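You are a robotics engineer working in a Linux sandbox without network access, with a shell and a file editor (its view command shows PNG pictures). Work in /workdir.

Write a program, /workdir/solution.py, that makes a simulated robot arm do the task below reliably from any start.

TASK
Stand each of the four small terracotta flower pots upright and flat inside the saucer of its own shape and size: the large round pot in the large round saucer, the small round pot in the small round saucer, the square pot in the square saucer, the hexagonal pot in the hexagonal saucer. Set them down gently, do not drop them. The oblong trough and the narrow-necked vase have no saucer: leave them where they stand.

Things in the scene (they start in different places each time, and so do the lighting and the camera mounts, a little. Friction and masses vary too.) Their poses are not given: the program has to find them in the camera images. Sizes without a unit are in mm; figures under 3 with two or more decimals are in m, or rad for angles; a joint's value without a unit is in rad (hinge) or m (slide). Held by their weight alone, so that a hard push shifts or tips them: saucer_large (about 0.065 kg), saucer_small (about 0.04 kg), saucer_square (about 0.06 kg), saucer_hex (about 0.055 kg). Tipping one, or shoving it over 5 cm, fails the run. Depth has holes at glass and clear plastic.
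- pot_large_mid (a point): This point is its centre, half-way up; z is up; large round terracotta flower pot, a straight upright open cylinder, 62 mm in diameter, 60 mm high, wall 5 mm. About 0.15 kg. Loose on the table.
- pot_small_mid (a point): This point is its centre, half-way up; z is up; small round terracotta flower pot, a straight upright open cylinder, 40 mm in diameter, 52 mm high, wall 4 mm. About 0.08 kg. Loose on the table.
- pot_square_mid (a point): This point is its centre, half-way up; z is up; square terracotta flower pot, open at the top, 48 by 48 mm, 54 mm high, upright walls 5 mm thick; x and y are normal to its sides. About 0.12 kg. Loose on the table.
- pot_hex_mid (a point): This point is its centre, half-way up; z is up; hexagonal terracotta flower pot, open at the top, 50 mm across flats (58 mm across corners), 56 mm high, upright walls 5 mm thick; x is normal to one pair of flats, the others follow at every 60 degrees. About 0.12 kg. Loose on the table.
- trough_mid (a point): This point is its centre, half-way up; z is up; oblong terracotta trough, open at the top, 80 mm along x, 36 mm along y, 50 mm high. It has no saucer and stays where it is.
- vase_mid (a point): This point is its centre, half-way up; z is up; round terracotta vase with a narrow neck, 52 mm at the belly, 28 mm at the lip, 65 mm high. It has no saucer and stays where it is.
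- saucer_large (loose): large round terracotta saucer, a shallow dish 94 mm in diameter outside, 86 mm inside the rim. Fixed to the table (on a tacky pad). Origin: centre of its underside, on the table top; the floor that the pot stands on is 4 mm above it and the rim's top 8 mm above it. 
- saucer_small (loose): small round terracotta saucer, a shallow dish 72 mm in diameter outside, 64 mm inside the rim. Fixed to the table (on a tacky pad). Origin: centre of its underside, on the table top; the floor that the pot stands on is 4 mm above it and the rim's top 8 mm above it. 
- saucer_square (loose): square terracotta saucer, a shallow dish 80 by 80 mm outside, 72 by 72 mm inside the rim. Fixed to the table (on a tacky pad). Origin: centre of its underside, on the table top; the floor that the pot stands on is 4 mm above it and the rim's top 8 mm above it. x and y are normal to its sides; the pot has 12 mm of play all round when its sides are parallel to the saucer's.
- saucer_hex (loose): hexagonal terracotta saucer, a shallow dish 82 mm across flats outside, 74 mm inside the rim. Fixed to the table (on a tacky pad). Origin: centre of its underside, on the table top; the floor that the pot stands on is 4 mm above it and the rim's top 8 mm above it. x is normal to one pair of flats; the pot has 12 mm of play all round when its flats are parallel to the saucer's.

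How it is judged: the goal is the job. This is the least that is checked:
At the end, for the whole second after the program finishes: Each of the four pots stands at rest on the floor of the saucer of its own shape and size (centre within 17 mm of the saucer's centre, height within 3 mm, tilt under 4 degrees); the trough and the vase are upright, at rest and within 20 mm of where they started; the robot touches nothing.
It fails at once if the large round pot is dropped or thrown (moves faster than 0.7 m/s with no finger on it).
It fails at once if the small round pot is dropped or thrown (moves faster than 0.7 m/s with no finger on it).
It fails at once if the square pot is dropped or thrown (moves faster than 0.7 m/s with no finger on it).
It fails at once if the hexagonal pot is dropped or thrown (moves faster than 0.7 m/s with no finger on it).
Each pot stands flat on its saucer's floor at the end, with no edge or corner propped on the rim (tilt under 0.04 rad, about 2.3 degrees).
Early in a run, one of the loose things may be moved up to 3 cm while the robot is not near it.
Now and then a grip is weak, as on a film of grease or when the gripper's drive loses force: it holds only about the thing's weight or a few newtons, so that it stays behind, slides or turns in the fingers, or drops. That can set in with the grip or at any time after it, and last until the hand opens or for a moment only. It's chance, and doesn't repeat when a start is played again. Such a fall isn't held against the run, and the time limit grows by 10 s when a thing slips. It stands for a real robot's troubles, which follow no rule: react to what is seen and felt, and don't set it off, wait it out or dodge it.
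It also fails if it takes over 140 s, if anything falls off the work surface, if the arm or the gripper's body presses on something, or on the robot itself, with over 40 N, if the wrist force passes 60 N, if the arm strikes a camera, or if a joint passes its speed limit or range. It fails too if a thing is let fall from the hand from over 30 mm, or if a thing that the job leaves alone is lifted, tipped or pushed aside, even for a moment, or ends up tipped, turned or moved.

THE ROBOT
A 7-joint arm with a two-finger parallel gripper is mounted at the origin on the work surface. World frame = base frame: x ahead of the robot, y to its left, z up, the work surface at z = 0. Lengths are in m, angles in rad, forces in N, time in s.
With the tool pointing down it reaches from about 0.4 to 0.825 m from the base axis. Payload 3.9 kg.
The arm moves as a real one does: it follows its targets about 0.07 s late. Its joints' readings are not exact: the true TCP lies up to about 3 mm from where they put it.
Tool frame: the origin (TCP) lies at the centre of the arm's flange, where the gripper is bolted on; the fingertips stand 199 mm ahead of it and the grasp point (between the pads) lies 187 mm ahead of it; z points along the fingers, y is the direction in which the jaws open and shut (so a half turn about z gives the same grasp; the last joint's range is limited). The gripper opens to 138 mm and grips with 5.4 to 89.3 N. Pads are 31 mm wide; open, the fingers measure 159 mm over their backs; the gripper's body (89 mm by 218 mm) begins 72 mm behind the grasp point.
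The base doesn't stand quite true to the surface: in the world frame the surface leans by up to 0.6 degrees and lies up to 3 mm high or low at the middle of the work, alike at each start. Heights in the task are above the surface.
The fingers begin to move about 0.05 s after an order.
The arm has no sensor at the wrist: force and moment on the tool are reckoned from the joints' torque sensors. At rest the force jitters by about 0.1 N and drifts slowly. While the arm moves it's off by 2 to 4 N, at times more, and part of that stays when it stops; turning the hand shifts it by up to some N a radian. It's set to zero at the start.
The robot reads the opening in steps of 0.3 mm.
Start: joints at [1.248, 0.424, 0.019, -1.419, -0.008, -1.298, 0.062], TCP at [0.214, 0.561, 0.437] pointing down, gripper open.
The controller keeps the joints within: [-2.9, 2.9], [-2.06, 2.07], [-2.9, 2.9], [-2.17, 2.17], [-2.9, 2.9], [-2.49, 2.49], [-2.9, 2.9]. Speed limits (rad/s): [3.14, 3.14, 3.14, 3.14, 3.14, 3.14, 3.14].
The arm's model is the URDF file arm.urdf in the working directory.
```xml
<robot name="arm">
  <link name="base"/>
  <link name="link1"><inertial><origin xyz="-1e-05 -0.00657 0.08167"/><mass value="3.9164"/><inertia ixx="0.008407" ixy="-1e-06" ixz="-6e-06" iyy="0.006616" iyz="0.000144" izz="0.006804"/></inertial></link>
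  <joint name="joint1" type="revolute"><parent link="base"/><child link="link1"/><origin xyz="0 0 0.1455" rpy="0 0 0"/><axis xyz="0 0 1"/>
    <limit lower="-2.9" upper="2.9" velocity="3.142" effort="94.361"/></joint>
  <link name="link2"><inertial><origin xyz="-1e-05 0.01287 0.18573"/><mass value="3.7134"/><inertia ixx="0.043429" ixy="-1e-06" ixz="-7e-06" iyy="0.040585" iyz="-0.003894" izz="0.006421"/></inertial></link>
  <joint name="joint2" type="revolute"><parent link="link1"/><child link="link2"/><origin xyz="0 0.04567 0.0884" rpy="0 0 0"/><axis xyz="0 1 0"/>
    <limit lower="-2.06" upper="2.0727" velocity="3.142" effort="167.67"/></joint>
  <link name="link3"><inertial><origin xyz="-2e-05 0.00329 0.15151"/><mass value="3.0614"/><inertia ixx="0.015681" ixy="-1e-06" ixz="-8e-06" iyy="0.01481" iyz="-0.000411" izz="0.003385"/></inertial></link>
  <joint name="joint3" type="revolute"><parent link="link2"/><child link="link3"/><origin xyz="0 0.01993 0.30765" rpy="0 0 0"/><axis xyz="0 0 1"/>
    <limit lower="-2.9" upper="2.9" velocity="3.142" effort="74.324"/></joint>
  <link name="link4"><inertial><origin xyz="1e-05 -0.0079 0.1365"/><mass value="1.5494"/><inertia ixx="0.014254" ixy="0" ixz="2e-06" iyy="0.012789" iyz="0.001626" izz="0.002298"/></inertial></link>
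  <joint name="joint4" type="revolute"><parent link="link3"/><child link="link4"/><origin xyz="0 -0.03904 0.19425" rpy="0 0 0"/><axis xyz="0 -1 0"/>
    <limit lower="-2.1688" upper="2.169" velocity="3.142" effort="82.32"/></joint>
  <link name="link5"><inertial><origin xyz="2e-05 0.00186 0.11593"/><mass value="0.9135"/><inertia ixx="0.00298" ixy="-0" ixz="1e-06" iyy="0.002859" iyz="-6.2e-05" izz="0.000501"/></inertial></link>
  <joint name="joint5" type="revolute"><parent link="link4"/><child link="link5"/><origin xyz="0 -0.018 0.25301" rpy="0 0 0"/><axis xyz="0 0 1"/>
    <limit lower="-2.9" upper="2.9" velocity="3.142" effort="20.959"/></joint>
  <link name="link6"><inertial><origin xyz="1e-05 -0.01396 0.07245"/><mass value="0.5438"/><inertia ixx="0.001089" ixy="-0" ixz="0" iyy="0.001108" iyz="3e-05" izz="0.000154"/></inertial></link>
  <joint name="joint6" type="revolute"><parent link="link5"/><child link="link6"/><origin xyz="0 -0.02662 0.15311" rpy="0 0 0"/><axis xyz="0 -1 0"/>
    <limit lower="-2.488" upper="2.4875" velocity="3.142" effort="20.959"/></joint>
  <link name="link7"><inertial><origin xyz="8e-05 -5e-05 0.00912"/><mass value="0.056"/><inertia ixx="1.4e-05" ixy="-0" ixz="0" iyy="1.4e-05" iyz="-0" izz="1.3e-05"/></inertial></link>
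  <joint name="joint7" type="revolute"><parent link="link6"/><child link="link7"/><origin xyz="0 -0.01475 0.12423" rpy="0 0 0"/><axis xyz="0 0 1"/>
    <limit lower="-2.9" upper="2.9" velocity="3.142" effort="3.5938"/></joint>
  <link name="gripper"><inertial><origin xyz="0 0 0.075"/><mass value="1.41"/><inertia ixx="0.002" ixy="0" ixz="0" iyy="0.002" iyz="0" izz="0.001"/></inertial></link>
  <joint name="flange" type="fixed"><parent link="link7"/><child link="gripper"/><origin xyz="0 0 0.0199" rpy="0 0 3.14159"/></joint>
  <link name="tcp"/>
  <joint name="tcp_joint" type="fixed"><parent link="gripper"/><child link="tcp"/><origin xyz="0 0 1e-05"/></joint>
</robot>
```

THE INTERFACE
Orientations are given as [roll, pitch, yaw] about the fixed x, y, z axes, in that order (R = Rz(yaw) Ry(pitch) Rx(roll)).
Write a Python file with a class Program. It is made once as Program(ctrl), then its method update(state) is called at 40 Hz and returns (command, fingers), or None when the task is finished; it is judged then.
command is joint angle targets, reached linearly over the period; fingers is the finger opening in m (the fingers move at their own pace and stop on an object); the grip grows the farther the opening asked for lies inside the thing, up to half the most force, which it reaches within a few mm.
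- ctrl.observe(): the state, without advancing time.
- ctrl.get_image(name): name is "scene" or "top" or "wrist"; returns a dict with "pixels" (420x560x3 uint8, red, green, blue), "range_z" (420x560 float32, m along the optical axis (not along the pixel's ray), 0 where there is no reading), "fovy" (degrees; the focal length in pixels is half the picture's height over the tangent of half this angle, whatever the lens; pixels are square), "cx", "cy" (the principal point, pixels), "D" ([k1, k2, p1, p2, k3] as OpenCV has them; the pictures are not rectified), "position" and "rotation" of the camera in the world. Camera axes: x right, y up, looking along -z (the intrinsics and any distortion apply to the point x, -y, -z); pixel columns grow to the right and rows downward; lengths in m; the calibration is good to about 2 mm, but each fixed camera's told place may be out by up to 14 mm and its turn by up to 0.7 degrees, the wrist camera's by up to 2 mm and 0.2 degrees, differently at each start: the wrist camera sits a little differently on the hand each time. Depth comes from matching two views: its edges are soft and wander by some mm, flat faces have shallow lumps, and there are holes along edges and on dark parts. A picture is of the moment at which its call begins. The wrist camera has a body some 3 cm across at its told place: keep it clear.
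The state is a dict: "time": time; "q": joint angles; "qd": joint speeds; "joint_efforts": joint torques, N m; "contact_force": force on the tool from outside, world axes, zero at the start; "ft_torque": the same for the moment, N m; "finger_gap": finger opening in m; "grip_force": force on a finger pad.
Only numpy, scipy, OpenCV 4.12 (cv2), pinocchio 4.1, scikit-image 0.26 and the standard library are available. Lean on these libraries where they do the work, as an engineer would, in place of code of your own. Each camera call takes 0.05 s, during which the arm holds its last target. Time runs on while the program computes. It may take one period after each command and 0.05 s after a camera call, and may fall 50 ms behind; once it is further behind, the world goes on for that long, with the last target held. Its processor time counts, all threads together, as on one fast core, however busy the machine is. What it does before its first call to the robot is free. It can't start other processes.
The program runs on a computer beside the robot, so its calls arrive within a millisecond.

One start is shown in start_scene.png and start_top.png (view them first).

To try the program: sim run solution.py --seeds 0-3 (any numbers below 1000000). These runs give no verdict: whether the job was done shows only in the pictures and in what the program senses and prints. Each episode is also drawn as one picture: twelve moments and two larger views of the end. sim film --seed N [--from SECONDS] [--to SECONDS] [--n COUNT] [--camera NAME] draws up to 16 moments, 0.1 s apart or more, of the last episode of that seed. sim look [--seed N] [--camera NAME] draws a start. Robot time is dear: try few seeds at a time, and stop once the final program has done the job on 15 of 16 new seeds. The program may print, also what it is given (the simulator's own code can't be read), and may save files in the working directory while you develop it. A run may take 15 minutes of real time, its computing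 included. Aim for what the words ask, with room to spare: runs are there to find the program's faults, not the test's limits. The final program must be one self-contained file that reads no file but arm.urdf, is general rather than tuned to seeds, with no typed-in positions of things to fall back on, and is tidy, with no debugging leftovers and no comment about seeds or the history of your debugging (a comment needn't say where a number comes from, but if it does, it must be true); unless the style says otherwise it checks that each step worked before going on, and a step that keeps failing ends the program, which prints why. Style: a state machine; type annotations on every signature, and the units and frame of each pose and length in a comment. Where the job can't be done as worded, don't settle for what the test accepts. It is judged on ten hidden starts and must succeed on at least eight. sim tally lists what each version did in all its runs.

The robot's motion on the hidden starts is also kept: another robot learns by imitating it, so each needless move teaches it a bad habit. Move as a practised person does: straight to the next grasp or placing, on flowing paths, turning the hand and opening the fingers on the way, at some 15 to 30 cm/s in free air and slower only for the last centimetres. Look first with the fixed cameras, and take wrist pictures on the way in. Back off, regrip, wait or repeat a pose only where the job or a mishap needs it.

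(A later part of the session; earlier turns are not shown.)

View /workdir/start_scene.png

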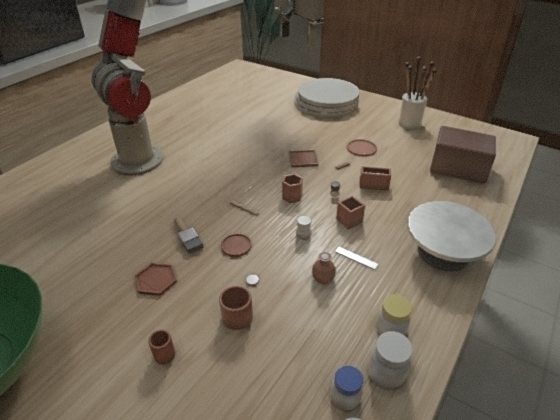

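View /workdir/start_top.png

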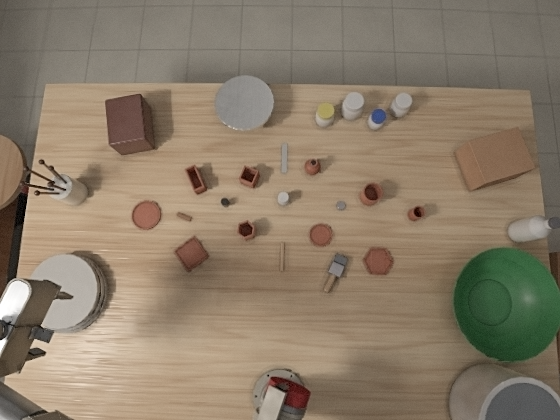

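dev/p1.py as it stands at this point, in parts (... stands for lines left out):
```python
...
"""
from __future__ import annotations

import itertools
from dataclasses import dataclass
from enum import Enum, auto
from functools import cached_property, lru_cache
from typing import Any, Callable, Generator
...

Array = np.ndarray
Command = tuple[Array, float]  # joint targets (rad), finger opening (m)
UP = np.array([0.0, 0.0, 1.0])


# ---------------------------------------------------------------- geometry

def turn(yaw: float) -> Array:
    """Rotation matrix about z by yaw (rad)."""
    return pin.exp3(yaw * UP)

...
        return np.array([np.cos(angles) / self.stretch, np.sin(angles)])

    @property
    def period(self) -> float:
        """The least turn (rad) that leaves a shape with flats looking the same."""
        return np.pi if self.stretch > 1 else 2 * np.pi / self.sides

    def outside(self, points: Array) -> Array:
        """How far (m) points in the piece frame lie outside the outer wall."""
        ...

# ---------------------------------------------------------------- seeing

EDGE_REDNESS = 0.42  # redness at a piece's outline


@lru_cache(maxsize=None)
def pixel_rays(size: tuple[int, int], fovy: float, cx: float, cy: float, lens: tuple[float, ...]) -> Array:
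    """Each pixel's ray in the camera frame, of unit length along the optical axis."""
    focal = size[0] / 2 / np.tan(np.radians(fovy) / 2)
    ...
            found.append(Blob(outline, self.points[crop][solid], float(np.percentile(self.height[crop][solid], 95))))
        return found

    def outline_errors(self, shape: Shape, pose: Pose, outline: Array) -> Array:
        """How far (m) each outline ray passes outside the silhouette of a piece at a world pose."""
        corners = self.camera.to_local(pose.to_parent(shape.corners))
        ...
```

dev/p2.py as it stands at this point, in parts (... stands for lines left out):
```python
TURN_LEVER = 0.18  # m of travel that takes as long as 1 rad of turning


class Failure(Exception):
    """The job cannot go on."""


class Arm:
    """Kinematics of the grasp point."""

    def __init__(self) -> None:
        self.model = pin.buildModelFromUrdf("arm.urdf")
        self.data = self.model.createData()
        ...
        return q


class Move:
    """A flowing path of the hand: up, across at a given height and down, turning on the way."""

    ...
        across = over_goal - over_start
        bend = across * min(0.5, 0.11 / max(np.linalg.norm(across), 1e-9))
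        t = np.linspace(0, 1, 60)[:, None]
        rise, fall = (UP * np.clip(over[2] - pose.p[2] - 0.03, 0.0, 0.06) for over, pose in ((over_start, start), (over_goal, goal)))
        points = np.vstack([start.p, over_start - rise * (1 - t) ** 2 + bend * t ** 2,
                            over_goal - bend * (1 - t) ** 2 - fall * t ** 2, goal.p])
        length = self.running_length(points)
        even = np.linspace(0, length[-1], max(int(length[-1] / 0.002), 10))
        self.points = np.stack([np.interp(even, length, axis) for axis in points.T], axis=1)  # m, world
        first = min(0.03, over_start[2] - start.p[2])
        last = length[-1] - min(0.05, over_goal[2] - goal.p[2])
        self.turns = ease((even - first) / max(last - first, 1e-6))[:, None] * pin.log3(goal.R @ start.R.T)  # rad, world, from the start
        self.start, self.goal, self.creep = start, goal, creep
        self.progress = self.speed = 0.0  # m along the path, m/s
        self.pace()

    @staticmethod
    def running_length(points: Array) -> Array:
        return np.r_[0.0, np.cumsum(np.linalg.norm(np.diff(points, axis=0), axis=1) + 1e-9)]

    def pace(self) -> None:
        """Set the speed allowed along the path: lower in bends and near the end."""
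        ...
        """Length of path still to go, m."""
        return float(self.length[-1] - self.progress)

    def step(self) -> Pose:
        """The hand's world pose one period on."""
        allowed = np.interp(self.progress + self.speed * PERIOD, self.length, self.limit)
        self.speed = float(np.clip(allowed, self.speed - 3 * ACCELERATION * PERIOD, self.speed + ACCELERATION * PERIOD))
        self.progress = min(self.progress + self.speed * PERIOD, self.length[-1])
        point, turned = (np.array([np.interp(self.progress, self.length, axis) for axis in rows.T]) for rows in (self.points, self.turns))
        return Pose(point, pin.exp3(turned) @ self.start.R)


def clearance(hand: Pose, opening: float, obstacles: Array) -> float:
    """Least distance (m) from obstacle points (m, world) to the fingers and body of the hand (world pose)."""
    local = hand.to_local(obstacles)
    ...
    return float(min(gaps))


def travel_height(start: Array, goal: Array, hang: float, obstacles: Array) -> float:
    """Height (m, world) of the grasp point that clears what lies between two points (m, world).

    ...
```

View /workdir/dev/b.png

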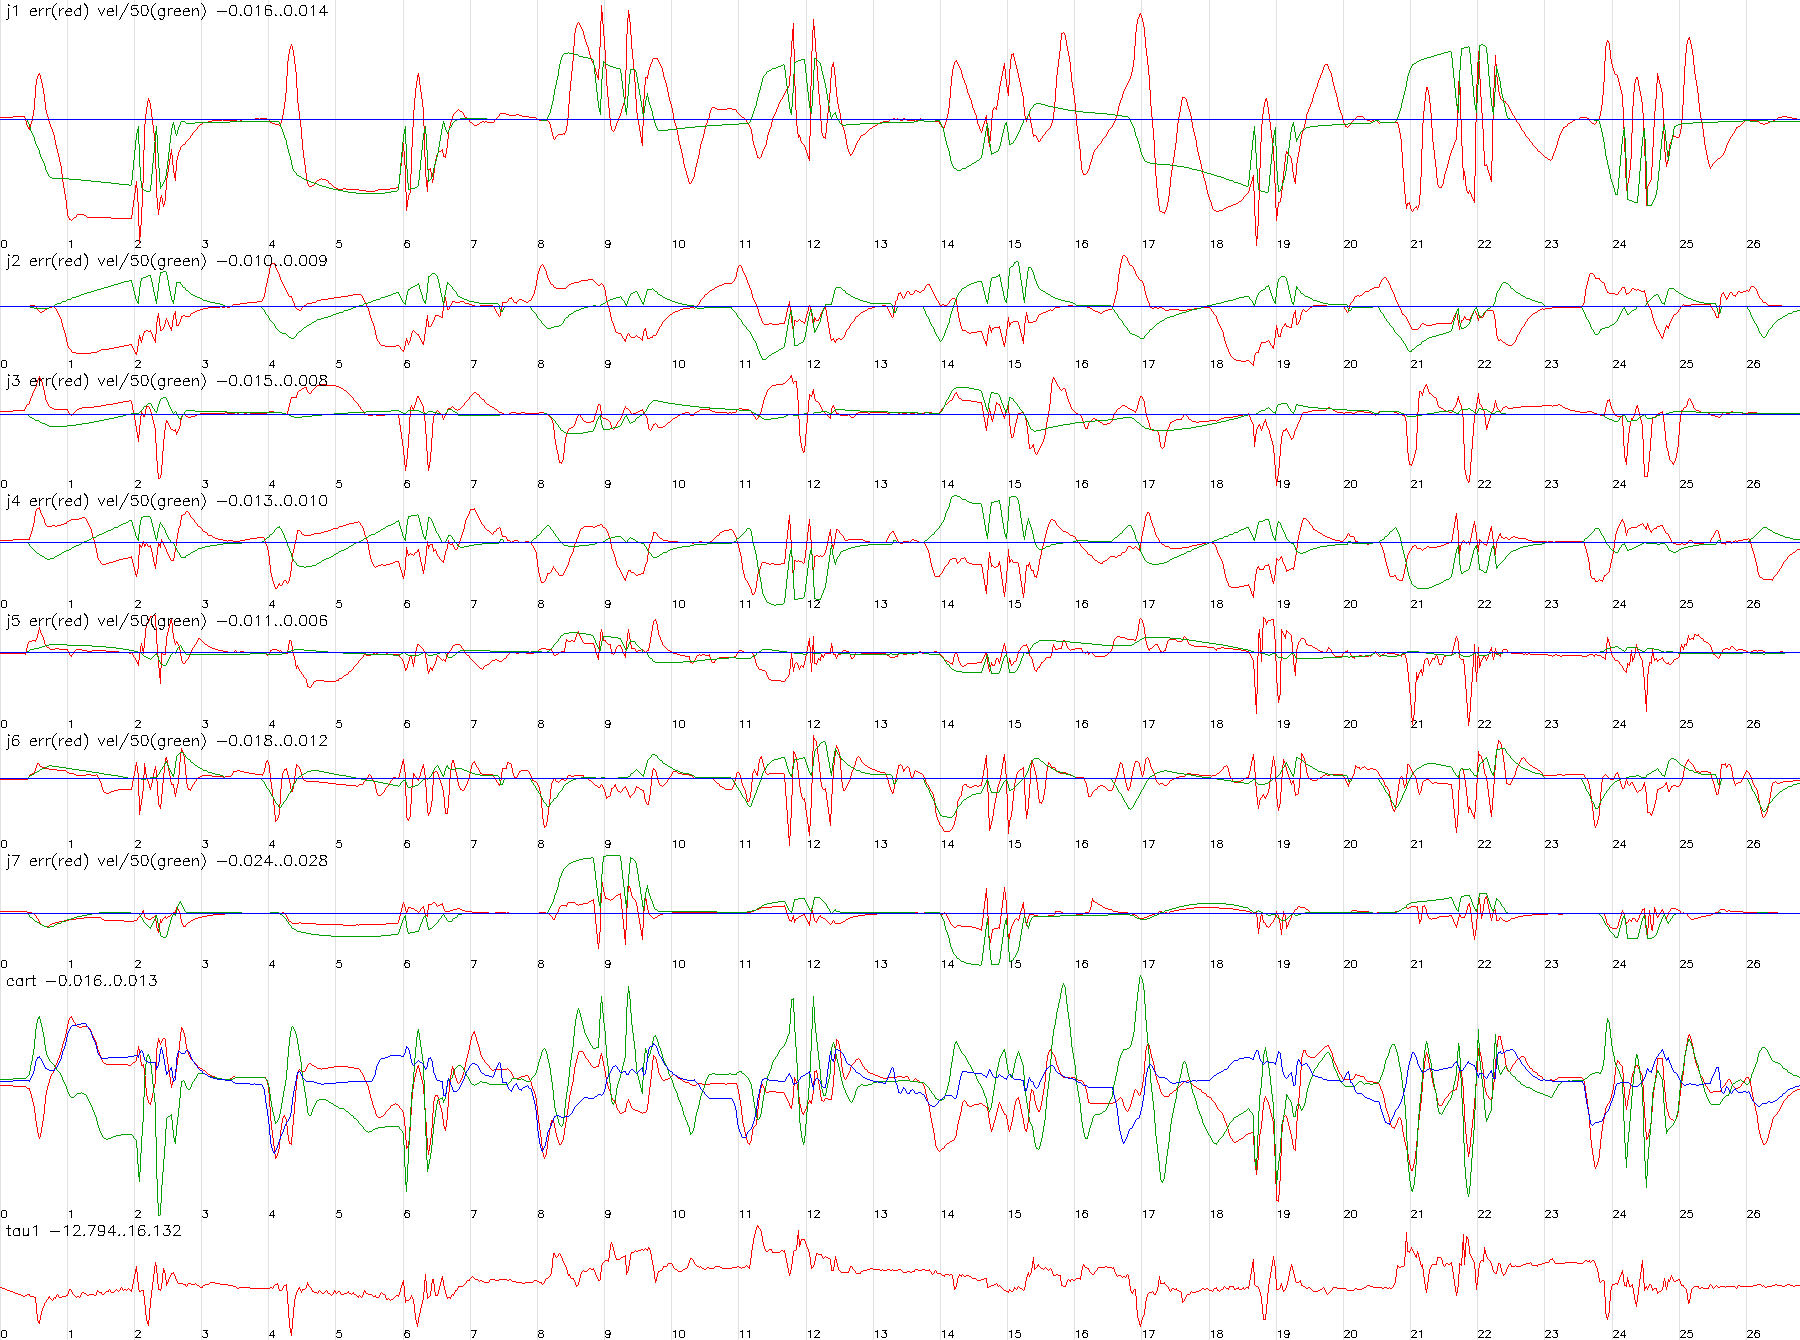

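```bash
cd /workdir/dev; python3 - <<'E'
s=open('p1.py').read()
s=s.replace('''

# ---------------------------------------------------------------- geometry
''','''

class Failure(Exception):
    """The job cannot go on."""


# ---------------------------------------------------------------- geometry
''')
s=s.replace('''def ease(''','''def angle_between(first: Array, second: Array) -> float:
    """Size (rad) of the turn between two rotation matrices."""
    return float(np.linalg.norm(pin.log3(first @ second.T)))


def ease(''')
s=s.replace('''    @property
    def period(''','''    @property
    def middle(self) -> Array:
        """The centre, half-way up, m, piece frame."""
        return UP * self.height / 2

    @property
    def period(''')
s=s.replace('''        """The least turn (rad) that leaves a shape with flats looking the same."""
        return np.pi if self.stretch > 1 else 2 * np.pi / self.sides
''','''        """A turn (rad) that leaves the shape looking the same: the least one, if it has flats."""
        return np.pi if self.stretch > 1 else 2 * np.pi / (self.sides or 24)

    @cached_property
    def symmetries(self) -> list[Array]:
        """Rotation matrices for all multiples of the period."""
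        return [turn(yaw) for yaw in np.arange(0, 2 * np.pi - 1e-6, self.period)]
''')
open('p1.py','w').write(s)
old=open('p2.py').read()
move=old[old.index("class Move:"):old.index("def clearance")]
move=move.replace('''    def step(self) -> Pose:
        """The hand's world pose one period on."""
        allowed = np.interp(self.progress + self.speed * PERIOD, self.length, self.limit)
''','''    def step(self, cap: float) -> Pose:
        """The hand's world pose one period on, slowing to cap (m/s) if need be."""
        allowed = min(cap, np.interp(self.progress + self.speed * PERIOD, self.length, self.limit))
''').replace('''    def running_length(points: Array) -> Array:
''','''    def running_length(points: Array) -> Array:
        """Distance (m) along a polyline to each of its points."""
''').replace('''        self.turns = ease((even - first) / max(last - first, 1e-6))[:, None] * pin.log3(goal.R @ start.R.T)  # rad, world, from the start
''','''        turned = ease((even - first) / max(last - first, 1e-6))[:, None]
        self.turns = turned * pin.log3(goal.R @ start.R.T)  # rotation vectors from the start, rad, world
''').replace('''        first = min(0.03, over_start[2] - start.p[2])
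        last = length[-1] - min(0.05, over_goal[2] - goal.p[2])
''','''        first = min(0.035, 0.7 * (over_start[2] - start.p[2]))
        last = length[-1] - min(0.05, 0.7 * (over_goal[2] - goal.p[2]))
''').replace('''        rise, fall = (UP * np.clip(over[2] - pose.p[2] - 0.03, 0.0, 0.06) for over, pose in ((over_start, start), (over_goal, goal)))
''','''        rise = UP * np.clip(over_start[2] - start.p[2] - 0.025, 0.0, 0.06)
        fall = UP * np.clip(over_goal[2] - goal.p[2] - 0.035, 0.0, 0.06)
''')
travel=old[old.index("def travel_height"):]
open('p2.py','w').write('''

def fit_surface(pot: Shape, points: Array, start: Pose, free: list[int]) -> tuple[Pose, float]:
    """Fit a pot to surface points (m, in the parent frame of start); also the share of points it explains.

    free lists what may change: 0-2 shift it along, and 3-5 turn it about, the parent's x, y and z.
    """
    points = thin(points, 400)
    rim = len(points) * 98 // 100

    def pose_of(x: Array) -> Pose:
        step = np.zeros(6)
        step[free] = x
        R = pin.exp3(step[3:] * 0.3) @ start.R
        return Pose(start.to_parent(pot.middle) + step[:3] * 0.01 - R @ pot.middle, R)

    def errors(x: Array) -> Array:
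        # The walls leave the pot free to slide along its axis; the last points seen pin its rim.
        local = pose_of(x).to_local(points)
        overhang = np.partition(local[:, 2], rim)[rim] - pot.height
        return np.concatenate([pot.distance(local), np.full(20, overhang), 1e-4 * x])

    fit = least_squares(errors, np.zeros(len(free)), loss="soft_l1", f_scale=0.001, ftol=1e-3, gtol=None, max_nfev=20)
    return pose_of(fit.x), float(np.mean(np.abs(fit.fun[:len(points)]) < 0.0025))


def stances(pot: Shape, spot: Array) -> list[Pose]:
    """World poses in which a fallen pot may rest over a spot of the table (m, world)."""
    on_side = pin.exp3(np.array([0.0, np.pi / 2, 0.0]))
    options = [(turn(yaw) @ flip, pot.height) for yaw in (0.0, pot.period / 2) for flip in (np.eye(3), DOWN)]
    options += [(turn(yaw) @ on_side, pot.width) for yaw in np.arange(8) * np.pi / 4]
    return [Pose(spot + UP * tall / 2 - R @ pot.middle, R) for R, tall in options]


class Scene:
    """Where everything is believed to be."""

    def __init__(self, top: View, side: View) -> None:
        """Name and place every piece from the two fixed cameras."""
        self.poses: dict[Shape, Pose] = {}  # world
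        self.errors: dict[Shape, Array] = {}  # m, world: the wrist camera's first fix less the survey's
        self.offset = np.zeros(3)  # m, world: correction so far applied to the survey
        top_blobs, side_blobs = (self.candidates(view, view.clay) for view in (top, side))
        disagreement = [np.zeros(3)]  # m, world
        for shapes, tall in ((VESSELS, True), (SAUCERS, False)):
            blobs = [blob for blob in top_blobs if (blob.top > 0.025) == tall]
            if len(blobs) < len(shapes) or not side_blobs:
                raise Failure("the fixed cameras do not show all the pots and saucers")
            twins = [min(side_blobs, key=lambda other: np.linalg.norm(other.centre - blob.centre)) for blob in blobs]
            poses, costs = self.match(top, blobs, shapes)
            side_poses, side_costs = self.match(side, twins, shapes)
            # Pieces may overlap in the side view, and then fit no shape: they get no vote.
            side_best = side_costs.min(axis=1, keepdims=True)
            for row, column in zip(*linear_sum_assignment(costs + (side_costs - side_best) * (side_best < 0.0025))):
                self.poses[shapes[column]] = poses[row][column]
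                disagreement.append(side_poses[row][column].p - poses[row][column].p)
        self.clutter = self.find_clutter(top)  # m, world
        self.shift(np.median(disagreement, axis=0) / 2)

    @staticmethod
    def candidates(view: View, mask: Array) -> list[Blob]:
        """The patches of a mask that lie within reach and are no taller than a piece."""
        return [blob for blob in view.blobs(mask)
                if -0.01 < blob.top < 0.085 and 0.28 < np.linalg.norm(blob.centre) < 0.88]

    @staticmethod
    def match(view: View, blobs: list[Blob], shapes: tuple[Shape, ...]) -> tuple[list[list[Pose]], Array]:
        """For each blob and shape, the best world pose and how badly (m) the shape fits there."""
        poses, costs = [], []
        for blob in blobs:
            fits = [view.fit_outline(shape, blob.outline, blob.centre) for shape in shapes]
            # From afar, depth rounds off thin rims, which then look some mm too low.
            misses = [max(0.0, abs(shape.height - 0.006 - blob.top) - 0.007) for shape in shapes]
            poses.append([pose for pose, _ in fits])
            costs.append([np.hypot(errors.std(), 0.7 * errors.mean()) + 0.2 * miss
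                          for (_, errors), miss in zip(fits, misses)])
        return poses, np.array(costs)

    def find_clutter(self, view: View) -> Array:
        """The highest point (m, world) in each cell of the table that holds something other than a piece."""
        raised = ((view.height > 0.012) & (view.height < 0.21) & (view.depth > 0)).view(np.uint8)
        points = view.points[cv2.medianBlur(raised, 3) & raised > 0]
        for shape, pose in self.poses.items():
            points = points[shape.outside(pose.to_local(points)) > 0.012]
        points = points[np.argsort(-points[:, 2])]
        cells = np.round(points[:, :2] / 0.008) @ (1000, 1)
        return points[np.unique(cells, return_index=True)[1]].astype(float)

    def shift(self, offset: Array) -> None:
        """Move all that only the fixed cameras have seen by offset (m, world)."""
        self.clutter += offset
        for shape in self.poses.keys() - self.errors.keys():
            self.poses[shape] = self.poses[shape].shifted(offset)

    def fix(self, shape: Shape, pose: Pose) -> None:
        """Take a world pose measured with the wrist camera, and correct the survey by it."""
        if shape not in self.errors:
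            self.errors[shape] = pose.p - self.poses[shape].p + self.offset
            offset = np.median([np.zeros(3), *self.errors.values()], axis=0)
            self.shift(offset - self.offset)
            self.offset = offset
        self.poses[shape] = pose

    def centre(self, shape: Shape) -> Array:
        """A piece's centre, m, world."""
        return self.poses[shape].to_parent(shape.middle)

    def obstacles(self, but: Shape | None = None) -> Array:
        """Points (m, world) on everything but the given piece."""
        pieces = [pose.to_parent(shape.corners) for shape, pose in self.poses.items() if shape is not but]
        return np.vstack([self.clutter, *pieces, *((corners + np.roll(corners, 1, axis=0)) / 2 for corners in pieces)])

    def seated(self, pot: Shape) -> bool:
        """Whether a pot stands upright in its saucer, clear of the rim."""
        saucer = SAUCER_OF[pot]
        foot = self.poses[saucer].to_local(self.poses[pot].to_parent(pot.footprint))
        return self.poses[pot].tilt < LEVEL and saucer.outside(foot).max() < -saucer.wall - 0.002

    def accept_pot(self, view: View, pot: Shape, blob: Blob, pose: Pose) -> None:
        """Record a pot's fitted world pose; if nearly upright, it stands on the table or a saucer's floor."""
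        if pose.tilt < LEVEL:
            dished = any(saucer.outside(self.poses[saucer].to_local(pose.p[None]))[0] < 0 for saucer in SAUCERS)
            upright = Pose(view.on_table(pose.p[:2]) + UP * SAUCER_FLOOR * dished, turn(pose.yaw))
            pose, _ = fit_surface(pot, blob.points, upright, [0, 1, 5])
        self.fix(pot, pose)

    def sight_pot(self, view: View, pot: Shape) -> bool:
        """Measure a pot near where it is believed to be in a wrist view; false if it is not seen there."""
        guess, centre = self.poses[pot], self.centre(pot)[:2]
        blobs = view.blobs(view.clay & (view.height > 0.016))
        blob = min(blobs, key=lambda each: np.linalg.norm(each.centre - centre) - 1e-5 * len(each.points), default=None)
        if blob is None or np.linalg.norm(blob.centre - centre) > 0.06 or len(blob.points) < 600:
            return False
        start = guess.shifted(np.r_[blob.centre - centre, 0.0])
        pose, share = fit_surface(pot, blob.points, start, ALL_FREE)
        if share < GOOD_FIT:
            return False
        self.accept_pot(view, pot, blob, pose)
        return True

    def sight_saucer(self, view: View, saucer: Shape) -> bool:
        """Measure a saucer by the unhidden part of its outline in a wrist view; false if too little shows."""
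        guess = self.poses[saucer].p[:2]
        raised = ((view.height > 0.016) & (view.depth > 0)).view(np.uint8)
        blobs = [blob for blob in view.blobs(view.clay & (grow(raised, 2) == 0), grow(raised, 7) > 0)
                 if np.linalg.norm(blob.centre - guess) < 0.075]
        outline = max(blobs, key=lambda blob: len(blob.points)).outline if blobs else []
        if len(outline) < 30:
            return False
        pose, errors = view.fit_outline(saucer, outline, guess)
        if np.mean(np.abs(errors) < 0.002) < 0.95:
            pose, errors = view.fit_outline(saucer, outline, pose.p[:2])
        span = np.linalg.norm(np.ptp(outline, axis=0)) * (view.camera.p[2] - pose.p[2])
        if np.mean(np.abs(errors) < 0.002) < GOOD_FIT or span < 0.7 * saucer.width:
            return False
        self.fix(saucer, pose)
        return True

    def strays(self, view: View, pot: Shape) -> list[Blob]:
        """Raised patches that no other piece accounts for, nearest first to where the pot was last known."""
        mask = view.clay & (view.height > 0.016)
        points = view.points[mask]
        mask[mask] = np.all([other.outside(self.poses[other].to_local(points)) > 0.008
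                             for other in VESSELS if other is not pot], axis=0)
        others = np.array([self.centre(other)[:2] for other in VESSELS if other is not pot])
        blobs = [blob for blob in self.candidates(view, mask)
                 if blob.top > 0.03 and np.ptp(blob.points[:, :2], axis=0).min() > 0.5 * pot.width
                 and np.linalg.norm(others - blob.centre, axis=1).min() > 0.04]
        return sorted(blobs, key=lambda blob: np.linalg.norm(blob.centre - self.centre(pot)[:2]))

    def find_pot(self, view: View, pot: Shape) -> bool:
        """Look all over a wrist view for a pot in any stance; false if it is not there."""
        for blob in self.strays(view, pot)[:2]:
            fits = [fit_surface(pot, blob.points, start, ALL_FREE)
                    for start in stances(pot, view.on_table(blob.centre))]
            fits = [(pose, share) for pose, share in fits if view.bears_out(pot, pose)]
            pose, share = max(fits, key=lambda fit: fit[1], default=(None, 0.0))
            if share >= GOOD_FIT:
                self.accept_pot(view, pot, blob, pose)
                return True
        return False

    def looks_displaced(self, view: View, pot: Shape) -> bool:
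        """Whether a fixed camera plainly shows a placed pot off the middle of its saucer."""
        saucer = SAUCER_OF[pot]
        for blob in self.candidates(view, view.clay):
            upper = blob.points[blob.points[:, 2] > 0.65 * pot.height]
            if np.linalg.norm(blob.centre - self.poses[saucer].p[:2]) > 0.05 or len(upper) < 30:
                continue
            dish, errors = view.fit_outline(saucer, blob.outline, blob.centre)
            low, high = np.percentile(upper[:, :2], (2, 98), axis=0)
            whole = np.abs(high - low - pot.width).max() < 0.4 * pot.width and np.mean(np.abs(errors) < 0.003) > 0.6
            return bool(whole and np.linalg.norm((low + high) / 2 - dish.p[:2]) > 0.011)
        return False


# ---------------------------------------------------------------- moving

PERIOD = 0.025  # s between commands
GRASP_REACH = 0.187  # m from the flange to the grasp point
FINGER_TIP = 0.012  # m from the grasp point to the fingertips
CRUISE, CREEP = 0.26, 0.02  # m/s
ACCELERATION = 0.8  # m/s^2
TURN_LEVER = 0.2  # m of travel that takes as long as 1 rad of turning


class Arm:
    """Kinematics of the hand."""

    def __init__(self) -> None:
        self.model = pin.buildModelFromUrdf("arm.urdf")
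        self.data = self.model.createData()
        self.tcp = self.model.getFrameId("tcp")

    def hand(self, q: Array) -> Pose:
        """World pose of the hand at joint angles q (rad)."""
        pin.framesForwardKinematics(self.model, self.data, q)
        flange = self.data.oMf[self.tcp]
        return Pose(flange.translation + GRASP_REACH * flange.rotation[:, 2], flange.rotation.copy())

    def solve(self, hand: Pose, q: Array) -> Array | None:
        """Joint angles (rad) near q for a world pose of the hand, or None if it is out of reach.

        Joint 3 stays as it is, so that the elbow stays up and the base does not turn during a descent.
        """
        for _ in range(40):
            now = self.hand(q)
            error = np.r_[hand.p - now.p, pin.log3(hand.R @ now.R.T)]
            if np.abs(error).max() < 2e-5:
                return q if (np.abs(q) < self.model.upperPositionLimit - 0.03).all() else None
            J = pin.computeFrameJacobian(self.model, self.data, q, self.tcp, pin.LOCAL_WORLD_ALIGNED)
            J[:3] -= pin.skew(GRASP_REACH * now.R[:, 2]) @ J[3:]
            J[:, 2] = 0.0
            step = J.T @ np.linalg.solve(J @ J.T + 1e-5 * np.eye(6), error)
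            q = q + step / max(1.0, np.abs(step).max() / 0.4)
        return None


'''+move+'''def hand_boxes(opening: float) -> list[tuple[float, float, float, float]]:
    """The fingers, their roots and the body: greatest |x|, least and greatest |y|, greatest z (m, hand frame)."""
    jaw = opening / 2
    return [(0.016, jaw, jaw + 0.012, FINGER_TIP), (0.018, jaw, jaw + 0.03, -0.035), (0.045, 0.0, 0.11, -0.072)]


def clearance(hand: Pose, opening: float, obstacles: Array) -> float:
    """Least distance (m) from points (m, world) to the hand at a world pose, with its fingers opening m apart."""
    x, y, z = hand.to_local(obstacles).T
    wrist_and_camera = (0.085, 0.0, 0.05, -0.15)
    return min(np.linalg.norm(np.maximum([np.abs(x) - half_x, np.abs(y) - half_y, z - front], 0), axis=0).min(initial=1)
               for half_x, _, half_y, front in hand_boxes(opening) + [wrist_and_camera])


def visible_share(points: Array, eye: Array, boxes: list[tuple[float, float, float, float]]) -> float:
    """Roughly, the share of points that the wrist camera at eye sees past the boxes (all m, hand frame)."""
    slopes = (points - eye)[:, :2] / (points - eye)[:, 2:]
    seen = (slopes[:, 0] > -0.55) & (slopes[:, 0] < 0.33) & (np.abs(slopes[:, 1]) < 0.75)
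    for half_x, inner_y, outer_y, front in boxes:
        x, y = np.abs(eye[:2] + slopes * (front - eye[2])).T
        seen &= (x > half_x) | (y < inner_y) | (y > outer_y)
    return float(seen.mean())


'''+travel)
s=open('p1.py').read()
s=s.replace("UP = np.array([0.0, 0.0, 1.0])\n","UP = np.array([0.0, 0.0, 1.0])\nDOWN = np.diag([1.0, -1.0, -1.0])  # axes with z pointing down, at zero yaw\n")
s=s.replace("EDGE_REDNESS = 0.42  # redness at a piece's outline\n","""EDGE_REDNESS = 0.42  # redness at a piece's outline
GOOD_FIT = 0.75  # share of the measured points that a fit must explain
LEVEL = 0.1  # rad: a smaller fitted tilt is taken for noise
ALL_FREE = [0, 1, 2, 3, 4, 5]
""")
s=s.replace('''    def outline_errors(''','''    def bears_out(self, pot: Shape, pose: Pose) -> bool:
        """Whether a pot at a world pose would rest on the table or on something low."""
        lowest = pose.to_parent(pot.corners)[:, 2].min() - self.on_table(pose.p[:2])[2]
        return bool(-0.005 < lowest < 0.012)

    def outline_errors(''')
s=s.replace("import itertools\n","import itertools\nfrom collections import Counter, deque\n")
open('p1.py','w').write(s)
E
cat > p3.py <<'E'


# ---------------------------------------------------------------- choosing grasps

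GRIP_DEPTH = 0.02  # m from a pot's rim down to the grasp point
FINGER_ROOM = 0.032  # m by which the open fingers are wider than the pot
SQUEEZE = 0.008  # m by which the opening asked for is narrower than the pot
OVERTRAVEL = 0.008  # m that a placing may go on below the expected touch


def grasps(pot: Shape, pose: Pose, near: Pose) -> list[Pose]:
    """World poses of the hand that can take a pot at a world pose; near is a world pose to stay close to."""
    if pose.tilt < 0.7:
        spin = np.pi / 2 if pot.sides else (pose.inverse() @ near).yaw
        point = UP * (pot.height - GRIP_DEPTH)
        return [pose @ Pose(point, symmetry @ turn(spin) @ DOWN) for symmetry in pot.symmetries]
    if pose.tilt > 2.3:
        raise Failure(f"the {pot.name} has landed upside down")
    # A pot on its side is taken with the hand leaning over its mouth, so that it can be stood up.
    point = pose.to_parent(UP * 0.6 * pot.height) + UP * max(0.0, 0.026 - pot.width / 2)
    heading = turn(np.arctan2(pose.R[1, 2], pose.R[0, 2]))
    return [Pose(point, heading @ pin.exp3(np.array([0.0, lean, 0.0])) @ turn(flip) @ DOWN)
            for lean in (0.4, 0.6, 0.8, 1.0) for flip in (0.0, np.pi)]


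def placings(pot: Shape, saucer: Pose, held: Pose, near: Pose) -> list[Pose]:
    """World poses of the hand that stand a pot (held: hand frame) in the middle of a saucer at a world pose."""
    carried = near.R @ held.R
    yaw = saucer.yaw if pot.sides else np.arctan2(carried[1, 0] - carried[0, 1], carried[0, 0] + carried[1, 1])
    return [Pose(saucer.p + UP * SAUCER_FLOOR, symmetry @ turn(yaw)) @ held.inverse() for symmetry in pot.symmetries]


def ranked(options: list[Pose], near: Pose, opening: float, obstacles: Array) -> list[tuple[float, Pose]]:
    """Hand poses with their costs, best first: little turning from near, an easy wrist, room around the hand.

    Poses and obstacle points (m) are in the world; opening is in m. Poses without room are left out.
    """
    obstacles = obstacles[np.linalg.norm(obstacles - options[0].p, axis=1) < 0.25]
    scored = []
    for hand in options:
        twist = wrap(hand.yaw - np.arctan2(hand.p[1], hand.p[0]))
        room = clearance(hand, opening, obstacles)
        if room > 0.002:
            scored.append((angle_between(hand.R, near.R) + 0.35 * twist ** 2 + 150 * max(0.0, 0.02 - room), hand))
    return sorted(scored, key=lambda pair: pair[0])


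# ---------------------------------------------------------------- the job

class Phase(Enum):
    SURVEY = auto()  # find everything with the fixed cameras
    CHOOSE = auto()  # pick the next pot
    REACH = auto()  # bring the open fingers around it
    GRIP = auto()
    CARRY = auto()  # take it to its saucer and down until it touches
    RELEASE = auto()
    SEARCH = auto()  # find a pot that slipped or is not where it should be
    WITHDRAW = auto()
    DONE = auto()


class Outcome(Enum):
    ARRIVED = auto()
    TOUCHED = auto()  # something pushed back
    UNSEEN = auto()  # the wrist camera did not find the target
    LOST = auto()  # the pot left the fingers


Steps = Generator[Command, None, Phase]  # a phase yields commands and returns the next phase
MAX_TRIES = 6  # of one phase for one pot
LOOK_HEIGHT = 0.125  # m, world: least height of the grasp point on the way to a pot


class Program:
    """The state machine."""

    def __init__(self, ctrl: Any) -> None:
        self.arm = Arm()
        self.ctrl = ctrl
        self.state: dict[str, Any] = ctrl.observe()
        self.q = np.array(self.state["q"])  # rad, as commanded
        self.hand = self.arm.hand(self.q)  # world, as commanded
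        self.opening = self.wanted_opening = float(self.state["finger_gap"])  # m
        self.forces: deque[Array] = deque(maxlen=14)  # N, world: the latest readings
        self.eye = np.zeros(3)  # m, hand frame: the wrist camera
        self.scene: Scene
        self.todo = list(POTS)
        self.pot = POTS[0]
        self.held: Pose | None = None  # hand frame: the pot in the fingers
        self.phase = Phase.SURVEY
        self.commands = self.run()

    def update(self, state: dict[str, Any]) -> Command | None:
        self.state = state
        self.forces.append(np.array(state["contact_force"]))
        return next(self.commands, None)

    def run(self) -> Generator[Command, None, None]:
        """Run phase after phase until the job is done or cannot be."""
        phases = {Phase.SURVEY: self.survey, Phase.CHOOSE: self.choose, Phase.REACH: self.reach,
                  Phase.GRIP: self.grip, Phase.CARRY: self.carry, Phase.RELEASE: self.release,
                  Phase.SEARCH: self.search, Phase.WITHDRAW: self.withdraw}
        tries: Counter[tuple[Phase, Shape]] = Counter()
        try:
            while self.phase is not Phase.DONE:
                tries[self.phase, self.pot] += 1
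                if tries[self.phase, self.pot] > MAX_TRIES:
                    raise Failure(f"step {self.phase.name} keeps failing")
                self.phase = yield from phases[self.phase]()
            self.say("all four pots stand in their saucers")
        except Failure as failure:
            self.say(f"giving up: {failure}")

    # -------- phases

    def survey(self) -> Steps:
        self.eye = self.hand.to_local(np.array(self.ctrl.get_image("wrist")["position"]))
        try:
            self.scene = Scene(self.view("top"), self.view("scene"))
        except Failure as failure:
            self.say(str(failure))
            yield from self.hold(0.3)
            return Phase.SURVEY
        return Phase.CHOOSE

    def choose(self) -> Steps:
        def empty_travel(order: tuple[Shape, ...]) -> float:
            starts = [self.hand.p] + [self.scene.centre(SAUCER_OF[pot]) for pot in order]
            return sum(np.linalg.norm(self.scene.centre(pot) - start) for pot, start in zip(order, starts))

        yield self.command(self.hand)
        if not self.todo:
            return Phase.WITHDRAW
        self.pot = min(itertools.permutations(self.todo), key=empty_travel)[0]
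        return Phase.REACH

    def reach(self) -> Steps:
        def aim(view: View) -> Pose | None:
            return self.best_grasp(goal) if self.scene.sight_pot(view, self.pot) else None

        goal = self.best_grasp(self.hand)
        height = max(LOOK_HEIGHT, self.safe_height(goal))
        if np.linalg.norm((goal.p - self.hand.p)[:2]) < 0.02:
            height = goal.p[2] + 0.06
        outcome = yield from self.follow(Move(self.hand, goal, height), self.pot, aim)
        if outcome is not Outcome.ARRIVED:
            self.say(f"reaching for the {self.pot.name} ended early ({outcome.name})")
            return Phase.SEARCH
        yield from self.hold(0.6, lambda: np.linalg.norm(self.measured_hand().p - self.hand.p) < 0.003)
        return Phase.GRIP

    def grip(self) -> Steps:
        pot = self.pot
        self.wanted_opening = pot.width - SQUEEZE
        yield from self.hold(0.7, lambda: self.state["grip_force"] > 30)
        if not (self.holding() and self.state["finger_gap"] < 2 * pot.radius + 0.003):
            self.say(f"the fingers did not close on the {pot.name}")
            return Phase.SEARCH
        held = self.measured_hand().inverse() @ self.scene.poses[pot]
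        self.held = held.shifted(-held.to_parent(pot.middle) * (0, 1, 0))  # the jaws centre it
        return Phase.CARRY

    def carry(self) -> Steps:
        def aim(view: View) -> Pose | None:
            self.measure_held(view)
            return self.best_placing(goal) if self.scene.sight_saucer(view, saucer) else None

        saucer = SAUCER_OF[self.pot]
        goal = self.best_placing(self.hand)
        move = Move(self.hand, goal, self.safe_height(goal), creep=OVERTRAVEL + 0.003)
        outcome = yield from self.follow(move, saucer, aim)
        self.scene.poses[self.pot] = self.measured_hand() @ self.held
        if outcome is Outcome.LOST:
            self.say(f"the {self.pot.name} slipped out of the fingers")
            self.held = None
            return Phase.SEARCH
        if outcome is Outcome.ARRIVED or (outcome is Outcome.TOUCHED and move.left < OVERTRAVEL + 0.02):
            return Phase.RELEASE
        self.say(f"carrying the {self.pot.name} ended early ({outcome.name})")
        behind = self.hand.shifted(UP * 0.05 - 0.03 * turn(self.hand.yaw)[:, 0])
        yield from self.follow(Move(self.hand, behind, behind.p[2]))
        aim(self.view("wrist"))
        return Phase.CARRY

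    def release(self) -> Steps:
        yield from self.open_fingers()
        view = self.view("wrist")
        self.scene.sight_saucer(view, SAUCER_OF[self.pot])
        if not (self.scene.sight_pot(view, self.pot) and self.scene.seated(self.pot)):
            self.say(f"the {self.pot.name} does not look seated")
            return Phase.SEARCH
        self.todo.remove(self.pot)
        return Phase.CHOOSE

    def search(self) -> Steps:
        pot, scene = self.pot, self.scene
        yield from self.open_fingers()
        if self.hand.p[2] < LOOK_HEIGHT - 0.035:
            yield from self.follow(Move(self.hand, Pose(np.r_[self.hand.p[:2], LOOK_HEIGHT - 0.015], self.hand.R), 0.0))
        found = scene.find_pot(self.view("wrist"), pot)
        deadline = self.state["time"] + 5.0
        while found and self.state["time"] < deadline:  # it may still be rolling
            before = scene.centre(pot)
            yield from self.hold(0.1)
            found = scene.sight_pot(self.view("wrist"), pot)
            if found and np.linalg.norm(scene.centre(pot) - before) < 0.002:
                if not scene.seated(pot):
                    return Phase.REACH
                self.todo.remove(pot)
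                return Phase.CHOOSE
        strays = scene.strays(self.view("top"), pot) + scene.strays(self.view("scene"), pot)
        last = scene.centre(pot)[:2]
        spot = min((blob.centre for blob in strays), key=lambda centre: np.linalg.norm(centre - last), default=last)
        outward = turn(np.arctan2(spot[1], spot[0]))
        lookout = Pose(outward @ (np.clip(np.linalg.norm(spot) - 0.05, 0.42, 0.75), 0.0, 0.17), outward @ DOWN)
        yield from self.follow(Move(self.hand, lookout, self.safe_height(lookout)))
        return Phase.SEARCH

    def withdraw(self) -> Steps:
        yield from self.follow(Move(self.hand, self.hand.shifted(UP * 0.07), 0.0))
        views = [self.view("top"), self.view("scene")]
        self.todo = [pot for pot in POTS
                     if pot is not self.pot and any(self.scene.looks_displaced(view, pot) for view in views)]
        if not self.todo:
            return Phase.DONE
        self.say(f"the {self.todo[0].name} has been displaced")
        return Phase.CHOOSE

    # -------- planning

    @property
    def open_width(self) -> float:
        """The finger opening (m) that goes around the present pot."""
        lying_on_flat = self.pot.sides == 6 and self.scene.poses[self.pot].tilt > 0.7
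        return (2 * self.pot.radius if lying_on_flat else self.pot.width) + FINGER_ROOM

    def reachable(self, options: list[Pose], near: Pose, q: Array, count: int) -> list[tuple[float, Pose, Array]]:
        """The best few hand poses (world) that the arm can take from q (rad): cost, pose and joint angles."""
        scored = ranked(options, near, self.open_width, self.scene.obstacles(self.pot))
        solved = ((cost, hand, self.arm.solve(hand, q)) for cost, hand in scored)
        return list(itertools.islice((each for each in solved if each[2] is not None), count))

    def best_grasp(self, near: Pose) -> Pose:
        """The world pose, close to near (world), in which to take the pot so that it can also be placed."""
        pose, saucer = self.scene.poses[self.pot], self.scene.poses[SAUCER_OF[self.pot]]
        count = 1 if pose.tilt < LEVEL else 8
        plans = [(cost + more, hand)
                 for cost, hand, q in self.reachable(grasps(self.pot, pose, near), near, self.q, count)
                 for more, _, _ in self.reachable(placings(self.pot, saucer, hand.inverse() @ pose, hand), hand, q, 1)]
        if not plans:
            raise Failure(f"there is no free grasp of the {self.pot.name} within reach")
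        return min(plans, key=lambda plan: plan[0])[1]

    def best_placing(self, near: Pose) -> Pose:
        """The world pose, close to near (world), at which to aim the hand to set the held pot down."""
        options = placings(self.pot, self.scene.poses[SAUCER_OF[self.pot]], self.held, near)
        for _, hand, _ in self.reachable(options, near, self.q, 1):
            return hand.shifted(-UP * OVERTRAVEL)
        raise Failure(f"there is no room for the hand at the {SAUCER_OF[self.pot].name}")

    def safe_height(self, goal: Pose) -> float:
        """Height (m, world) of the grasp point at which to travel to a world pose."""
        if self.held is None:
            hang, obstacles = FINGER_TIP, self.scene.obstacles()
        else:
            corners = self.held.to_parent(self.pot.corners)
            hang = max(-(corners @ hand.R[2]).min() for hand in (self.hand, goal))
            obstacles = self.scene.obstacles(self.pot)
        height = travel_height(self.hand.p, goal.p, hang, obstacles)
        leaning = min(self.hand.tilt, goal.tilt) < np.pi - 0.3  # the body then hangs low beside the fingers
        return max(height, 0.14) if leaning else height

    # -------- sensing

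    def say(self, text: str) -> None:
        print(f"{self.state['time']:.1f} s: {text}")

    def view(self, camera: str) -> View:
        return View(self.ctrl.get_image(camera), level=camera != "wrist")

    def measured_hand(self) -> Pose:
        """World pose of the hand by the joint readings."""
        return self.arm.hand(np.array(self.state["q"]))

    def holding(self) -> bool:
        """Whether something as wide as the pot keeps the fingers apart."""
        return self.state["finger_gap"] > self.pot.width - 0.6 * SQUEEZE

    def measure_held(self, view: View) -> None:
        """Update the pot's pose in the hand from a wrist view, as it may have slid or turned."""
        points = self.measured_hand().to_local(view.points[view.clay & (view.height > 0.016) & (view.depth > 0)])
        points = points[(np.linalg.norm(points, axis=1) < 0.065) & (np.abs(points[:, 1]) < self.pot.radius + 0.005)]
        if len(points) < 600:
            return
        held, share = fit_surface(self.pot, points, self.held, ALL_FREE)
        if (self.held.inverse() @ held).tilt < LEVEL:
            held, share = fit_surface(self.pot, points, self.held, [0, 1, 2])
        if share >= GOOD_FIT:
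            self.held = held

    def sees(self, piece: Shape) -> float:
        """The share of a piece's rim that the wrist camera should see now."""
        boxes = hand_boxes(self.state["finger_gap"])
        if self.held is not None:
            boxes += [(self.pot.radius, 0.0, self.pot.radius + 0.005, z) for z in (-GRIP_DEPTH, self.held.p[2])]
        rim = self.scene.poses[piece].to_parent(piece.footprint + UP * piece.height)
        return visible_share(self.measured_hand().to_local(rim), self.eye, boxes)

    # -------- acting

    def command(self, hand: Pose) -> Command:
        """The command for a world pose of the hand, with the fingers easing to the wanted opening."""
        q = self.arm.solve(hand, self.q)
        if q is None or np.abs(q - self.q).max() > 2.8 * PERIOD:
            raise Failure("the arm cannot follow the path")
        self.q, self.hand = q, hand
        self.opening += float(np.clip(self.wanted_opening - self.opening, -0.004, 0.004))
        return self.q, self.opening

    def hold(self, seconds: float, until: Callable[[], bool] | None = None) -> Generator[Command, None, None]:
        """Keep the hand still for some seconds, or until a condition is met."""
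        for _ in range(round(seconds / PERIOD)):
            if until is not None and until():
                return
            yield self.command(self.hand)

    def open_fingers(self) -> Generator[Command, None, None]:
        self.held, self.wanted_opening = None, self.open_width
        yield from self.hold(0.8, lambda: self.state["finger_gap"] > self.wanted_opening - 0.012)

    def follow(self, move: Move, target: Shape | None = None,
               aim: Callable[[View], Pose | None] | None = None) -> Generator[Command, None, Outcome]:
        """Follow a move, minding the force and the grip.

        Once the target comes into sight, aim turns a wrist view into a corrected world goal. The hand
        does not go down to the target without that correction, nor while it is out of line.
        """
        loaded = self.held is not None
        gate = OVERTRAVEL + 0.018 if loaded else 0.042  # m before the goal: where the hand must be in line
        aimed, next_look, waited = aim is None, 0.17, 0.0
        outcome = Outcome.ARRIVED
        while move.left > 0 and outcome is Outcome.ARRIVED:
            push = self.forces[-1] - np.median(self.forces, axis=0)
            landing = loaded and move.left < OVERTRAVEL + 0.008
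            if move.progress > 0.02 and (push[2] > (3.5 if landing else 14.0) or np.linalg.norm(push) > 25.0):
                self.back_off()
                return Outcome.TOUCHED
            if loaded and not self.holding():
                outcome = Outcome.LOST
            elif not aimed and move.left < next_look and (
                    move.left < gate + 0.04 or self.sees(target) > (0.6 if loaded else 0.8)):
                goal = aim(self.view("wrist"))
                aimed, next_look = goal is not None, move.left - 0.015
                if aimed:
                    move.retarget(goal, gate)
                elif next_look < gate + 0.005:
                    outcome = Outcome.UNSEEN
            if not loaded and move.progress > 0.04:
                self.wanted_opening = self.open_width
            astray = np.linalg.norm((self.measured_hand().p - move.goal.p)[:2]) > (0.003 if landing else 0.009)
            pause = target is not None and move.left < gate - 0.01 and astray and waited < 1.0
            waited += PERIOD * pause
            yield self.command(move.step(0.0 if pause else CRUISE))
        while move.left > 0 and move.speed > 0:
            yield self.command(move.step(0.0))
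        return outcome

    def back_off(self) -> None:
        """Stop pressing: aim for the height that the hand has really reached."""
        self.hand = self.hand.shifted(UP * np.clip(self.measured_hand().p[2] - self.hand.p[2], 0.0, 0.015))
E
cat > build.sh <<'E'
cd /workdir; cat solution.py dev/log.py > dev/trial.py
E
cat >> log.py <<'E'
_fix=Scene.fix
def _f(s,sh,p):
    print('   fix',sh.name,(p.p*1e3).round(1),'d',((p.p-s.poses[sh].p)*1e3).round(1),'dyaw %.2f tilt %.2f'%(wrap(p.yaw-s.poses[sh].yaw,sh.period) if sh.sides else 0,p.tilt)); _fix(s,sh,p)
Scene.fix=_f
_se=Scene.seated
def _s(s,pot):
    r=s.poses[SAUCER_OF[pot]].inverse()@s.poses[pot]; print('   SEAT',pot.name,(r.p*1e3).round(1),'%.2f'%(wrap(r.yaw,pot.period) if pot.sides else 0)); return _se(s,pot)
Scene.seated=_s
E
cat p1.py p2.py p3.py > ../solution.py; sh build.sh; cd ..; python3 - <<'E'
from solution import *
A=Arm();q=np.array([1.248, 0.424, 0.019, -1.419, -0.008, -1.298, 0.062])
for r in (.3,.33,.35,.38,.4,.8,.83):
  print(r,[None if (x:=A.solve(Pose(np.array([r,0,z]),DOWN),q)) is None else x[3].round(2) for z in (.03,.08,.13,.17)])
E
sim run dev/trial.py --seeds 1-2
```

```text
0.3 [None, None, None, None]
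0.33 [None, None, None, None]
0.35 [None, None, None, None]
0.38 [None, None, None, np.float64(-2.09)]
0.4 [None, None, np.float64(-2.1), np.float64(-2.05)]
0.8 [np.float64(-0.95), np.float64(-0.9), np.float64(-0.84), np.float64(-0.77)]
0.83 [np.float64(-0.79), np.float64(-0.74), np.float64(-0.66), np.float64(-0.58)]
seed 1: ran (26.24 s, 0.22 s of it while the program computed)
  peaks (forces smoothed over 0.04 s; joint_speed as a share of its limit): {'wrist_N': 7.21, 'joint_speed': 0.3}
  printed:
    /workdir/data/run2.pkl
       fix square pot [417.4 309.1   2.4] d [13.5 -7.4  2.4] dyaw 0.05 tilt 0.00
       fix square saucer [625.6 252.1   4.5] d [ 5.7 -2.6  3.3] dyaw 0.02 tilt 0.00
       fix square saucer [625.4 252.    4.4] d [-0.2 -0.2 -0.1] dyaw -0.01 tilt 0.00
       fix square pot [629.6 254.6   8.4] d [ 3.5  3.1 -0.4] dyaw -0.01 tilt 0.00
       SEAT square pot [ 4.9 -0.5  4. ] -0.01
       fix large pot [513.2  97.2   3.9] d [ -3.5 -17.5   1.5] dyaw 0.00 tilt 0.00
       fix large saucer [ 664.8 -101.9    5.8] d [ 0.1 -0.4  2.6] dyaw 0.00 tilt 0.00
       fix large saucer [ 664.8 -102.     5.7] d [-0.1 -0.1 -0.1] dyaw 0.00 tilt 0.00
       fix large pot [ 661.7 -104.6    9.7] d [-4.5 -2.8 -1. ] dyaw 0.00 tilt 0.00
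       SEAT large pot [-3.  -2.6  4. ] 0.00
       fix hexagonal pot [674.2 115.4   5.2] d [-2.8 -0.7  1.3] dyaw 0.11 tilt 0.00
       fix hexagonal saucer [ 613.1 -264.6    5.7] d [0.4 1.5 1.5] dyaw 0.01 tilt 0.00
       fix hexagonal saucer [ 613.1 -264.5    5.6] d [ 0.   0.1 -0.1] dyaw 0.00 tilt 0.00
       fix hexagonal pot [ 613.6 -265.6    9.6] d [-0.   0.  -1.3] dyaw 0.01 tilt 0.00
       SEAT hexagonal pot [-0.2 -1.2  4. ] 0.01
       fix small pot [ 541.5 -440.5    5.5] d [0.  2.5 1. ] dyaw 0.00 tilt 0.00
       fix small saucer [512.4 425.8   3. ] d [ 3.1  2.6 -1.8] dyaw 0.00 tilt 0.00
       fix small saucer [512.3 425.8   2.8] d [-0.1 -0.1 -0.2] dyaw 0.00 tilt 0.00
       fix small pot [513.2 425.3   6.8] d [-0.1 -0.  -7.6] dyaw 0.00 tilt 0.00
       SEAT small pot [ 0.9 -0.5  4. ] 0.00
    24.8 s: all four pots stand in their saucers
seed 2: ran (27.97 s, 0.3 s of it while the program computed)
  peaks (forces smoothed over 0.04 s; joint_speed as a share of its limit): {'wrist_N': 8.2, 'joint_speed': 0.57}
  printed:
    /workdir/data/run1.pkl
       fix small pot [554.2 434.5   2.4] d [ 8.2 -7.5  2.4] dyaw 0.00 tilt 0.00
       fix small saucer [ 409.6 -298.3    2.8] d [ 5.  -4.8  1.6] dyaw 0.00 tilt 0.00
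       fix small saucer [ 409.4 -297.6    2.6] d [-0.2  0.7 -0.2] dyaw 0.00 tilt 0.00
       fix small pot [ 410.7 -298.9    6.6] d [ 0.2 -0.1 -2.4] dyaw 0.00 tilt 0.00
       SEAT small pot [ 1.2 -1.3  4. ] 0.00
       fix hexagonal pot [ 520.5 -432.7    4.5] d [-0.9  1.3  2.1] dyaw -0.15 tilt 0.00
       fix hexagonal saucer [610.6 284.8   3.3] d [-1.4  3.2  0.7] dyaw 0.03 tilt 0.00
       fix hexagonal saucer [610.6 284.3   3.2] d [-0.  -0.5 -0. ] dyaw -0.00 tilt 0.00
       fix hexagonal pot [610.4 284.7   7.2] d [-1.1  0.1 -1.5] dyaw 0.00 tilt 0.00
       SEAT hexagonal pot [0.2 0.3 4. ] 0.01
       fix large pot [ 617.7 -269.7    4.9] d [-1.3  3.5  2.1] dyaw 0.00 tilt 0.00
       fix large saucer [678.1 -83.8   4.8] d [-0.4  2.2  1.8] dyaw 0.00 tilt 0.00
       fix large saucer [677.9 -83.8   4.9] d [-0.2  0.   0.1] dyaw 0.00 tilt 0.00
       fix large pot [678.7 -82.9   8.9] d [-0.1 -0.  -1.3] dyaw 0.00 tilt 0.00
       SEAT large pot [0.7 0.9 4. ] 0.00
       fix square pot [481.5 -99.    2.9] d [ 9.5 27.  -0.3] dyaw -0.02 tilt 0.00
       fix square saucer [483.5 125.5   2.3] d [ 0.3 -0.7 -0.8] dyaw -0.00 tilt 0.00
       fix square saucer [483.6 124.8   2.5] d [ 0.1 -0.7  0.2] dyaw -0.00 tilt 0.00
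       fix square pot [483.3 116.7   6.5] d [ -1.3 -10.7 -11.3] dyaw 0.01 tilt 0.00
       SEAT square pot [-8.1 -0.9  4. ] 0.01
    26.6 s: all four pots stand in their saucers
seed 1 drawn, picture: /workdir/pics/film_5_1.png
seed 2 drawn, picture: /workdir/pics/film_5_2.png
2 run
```

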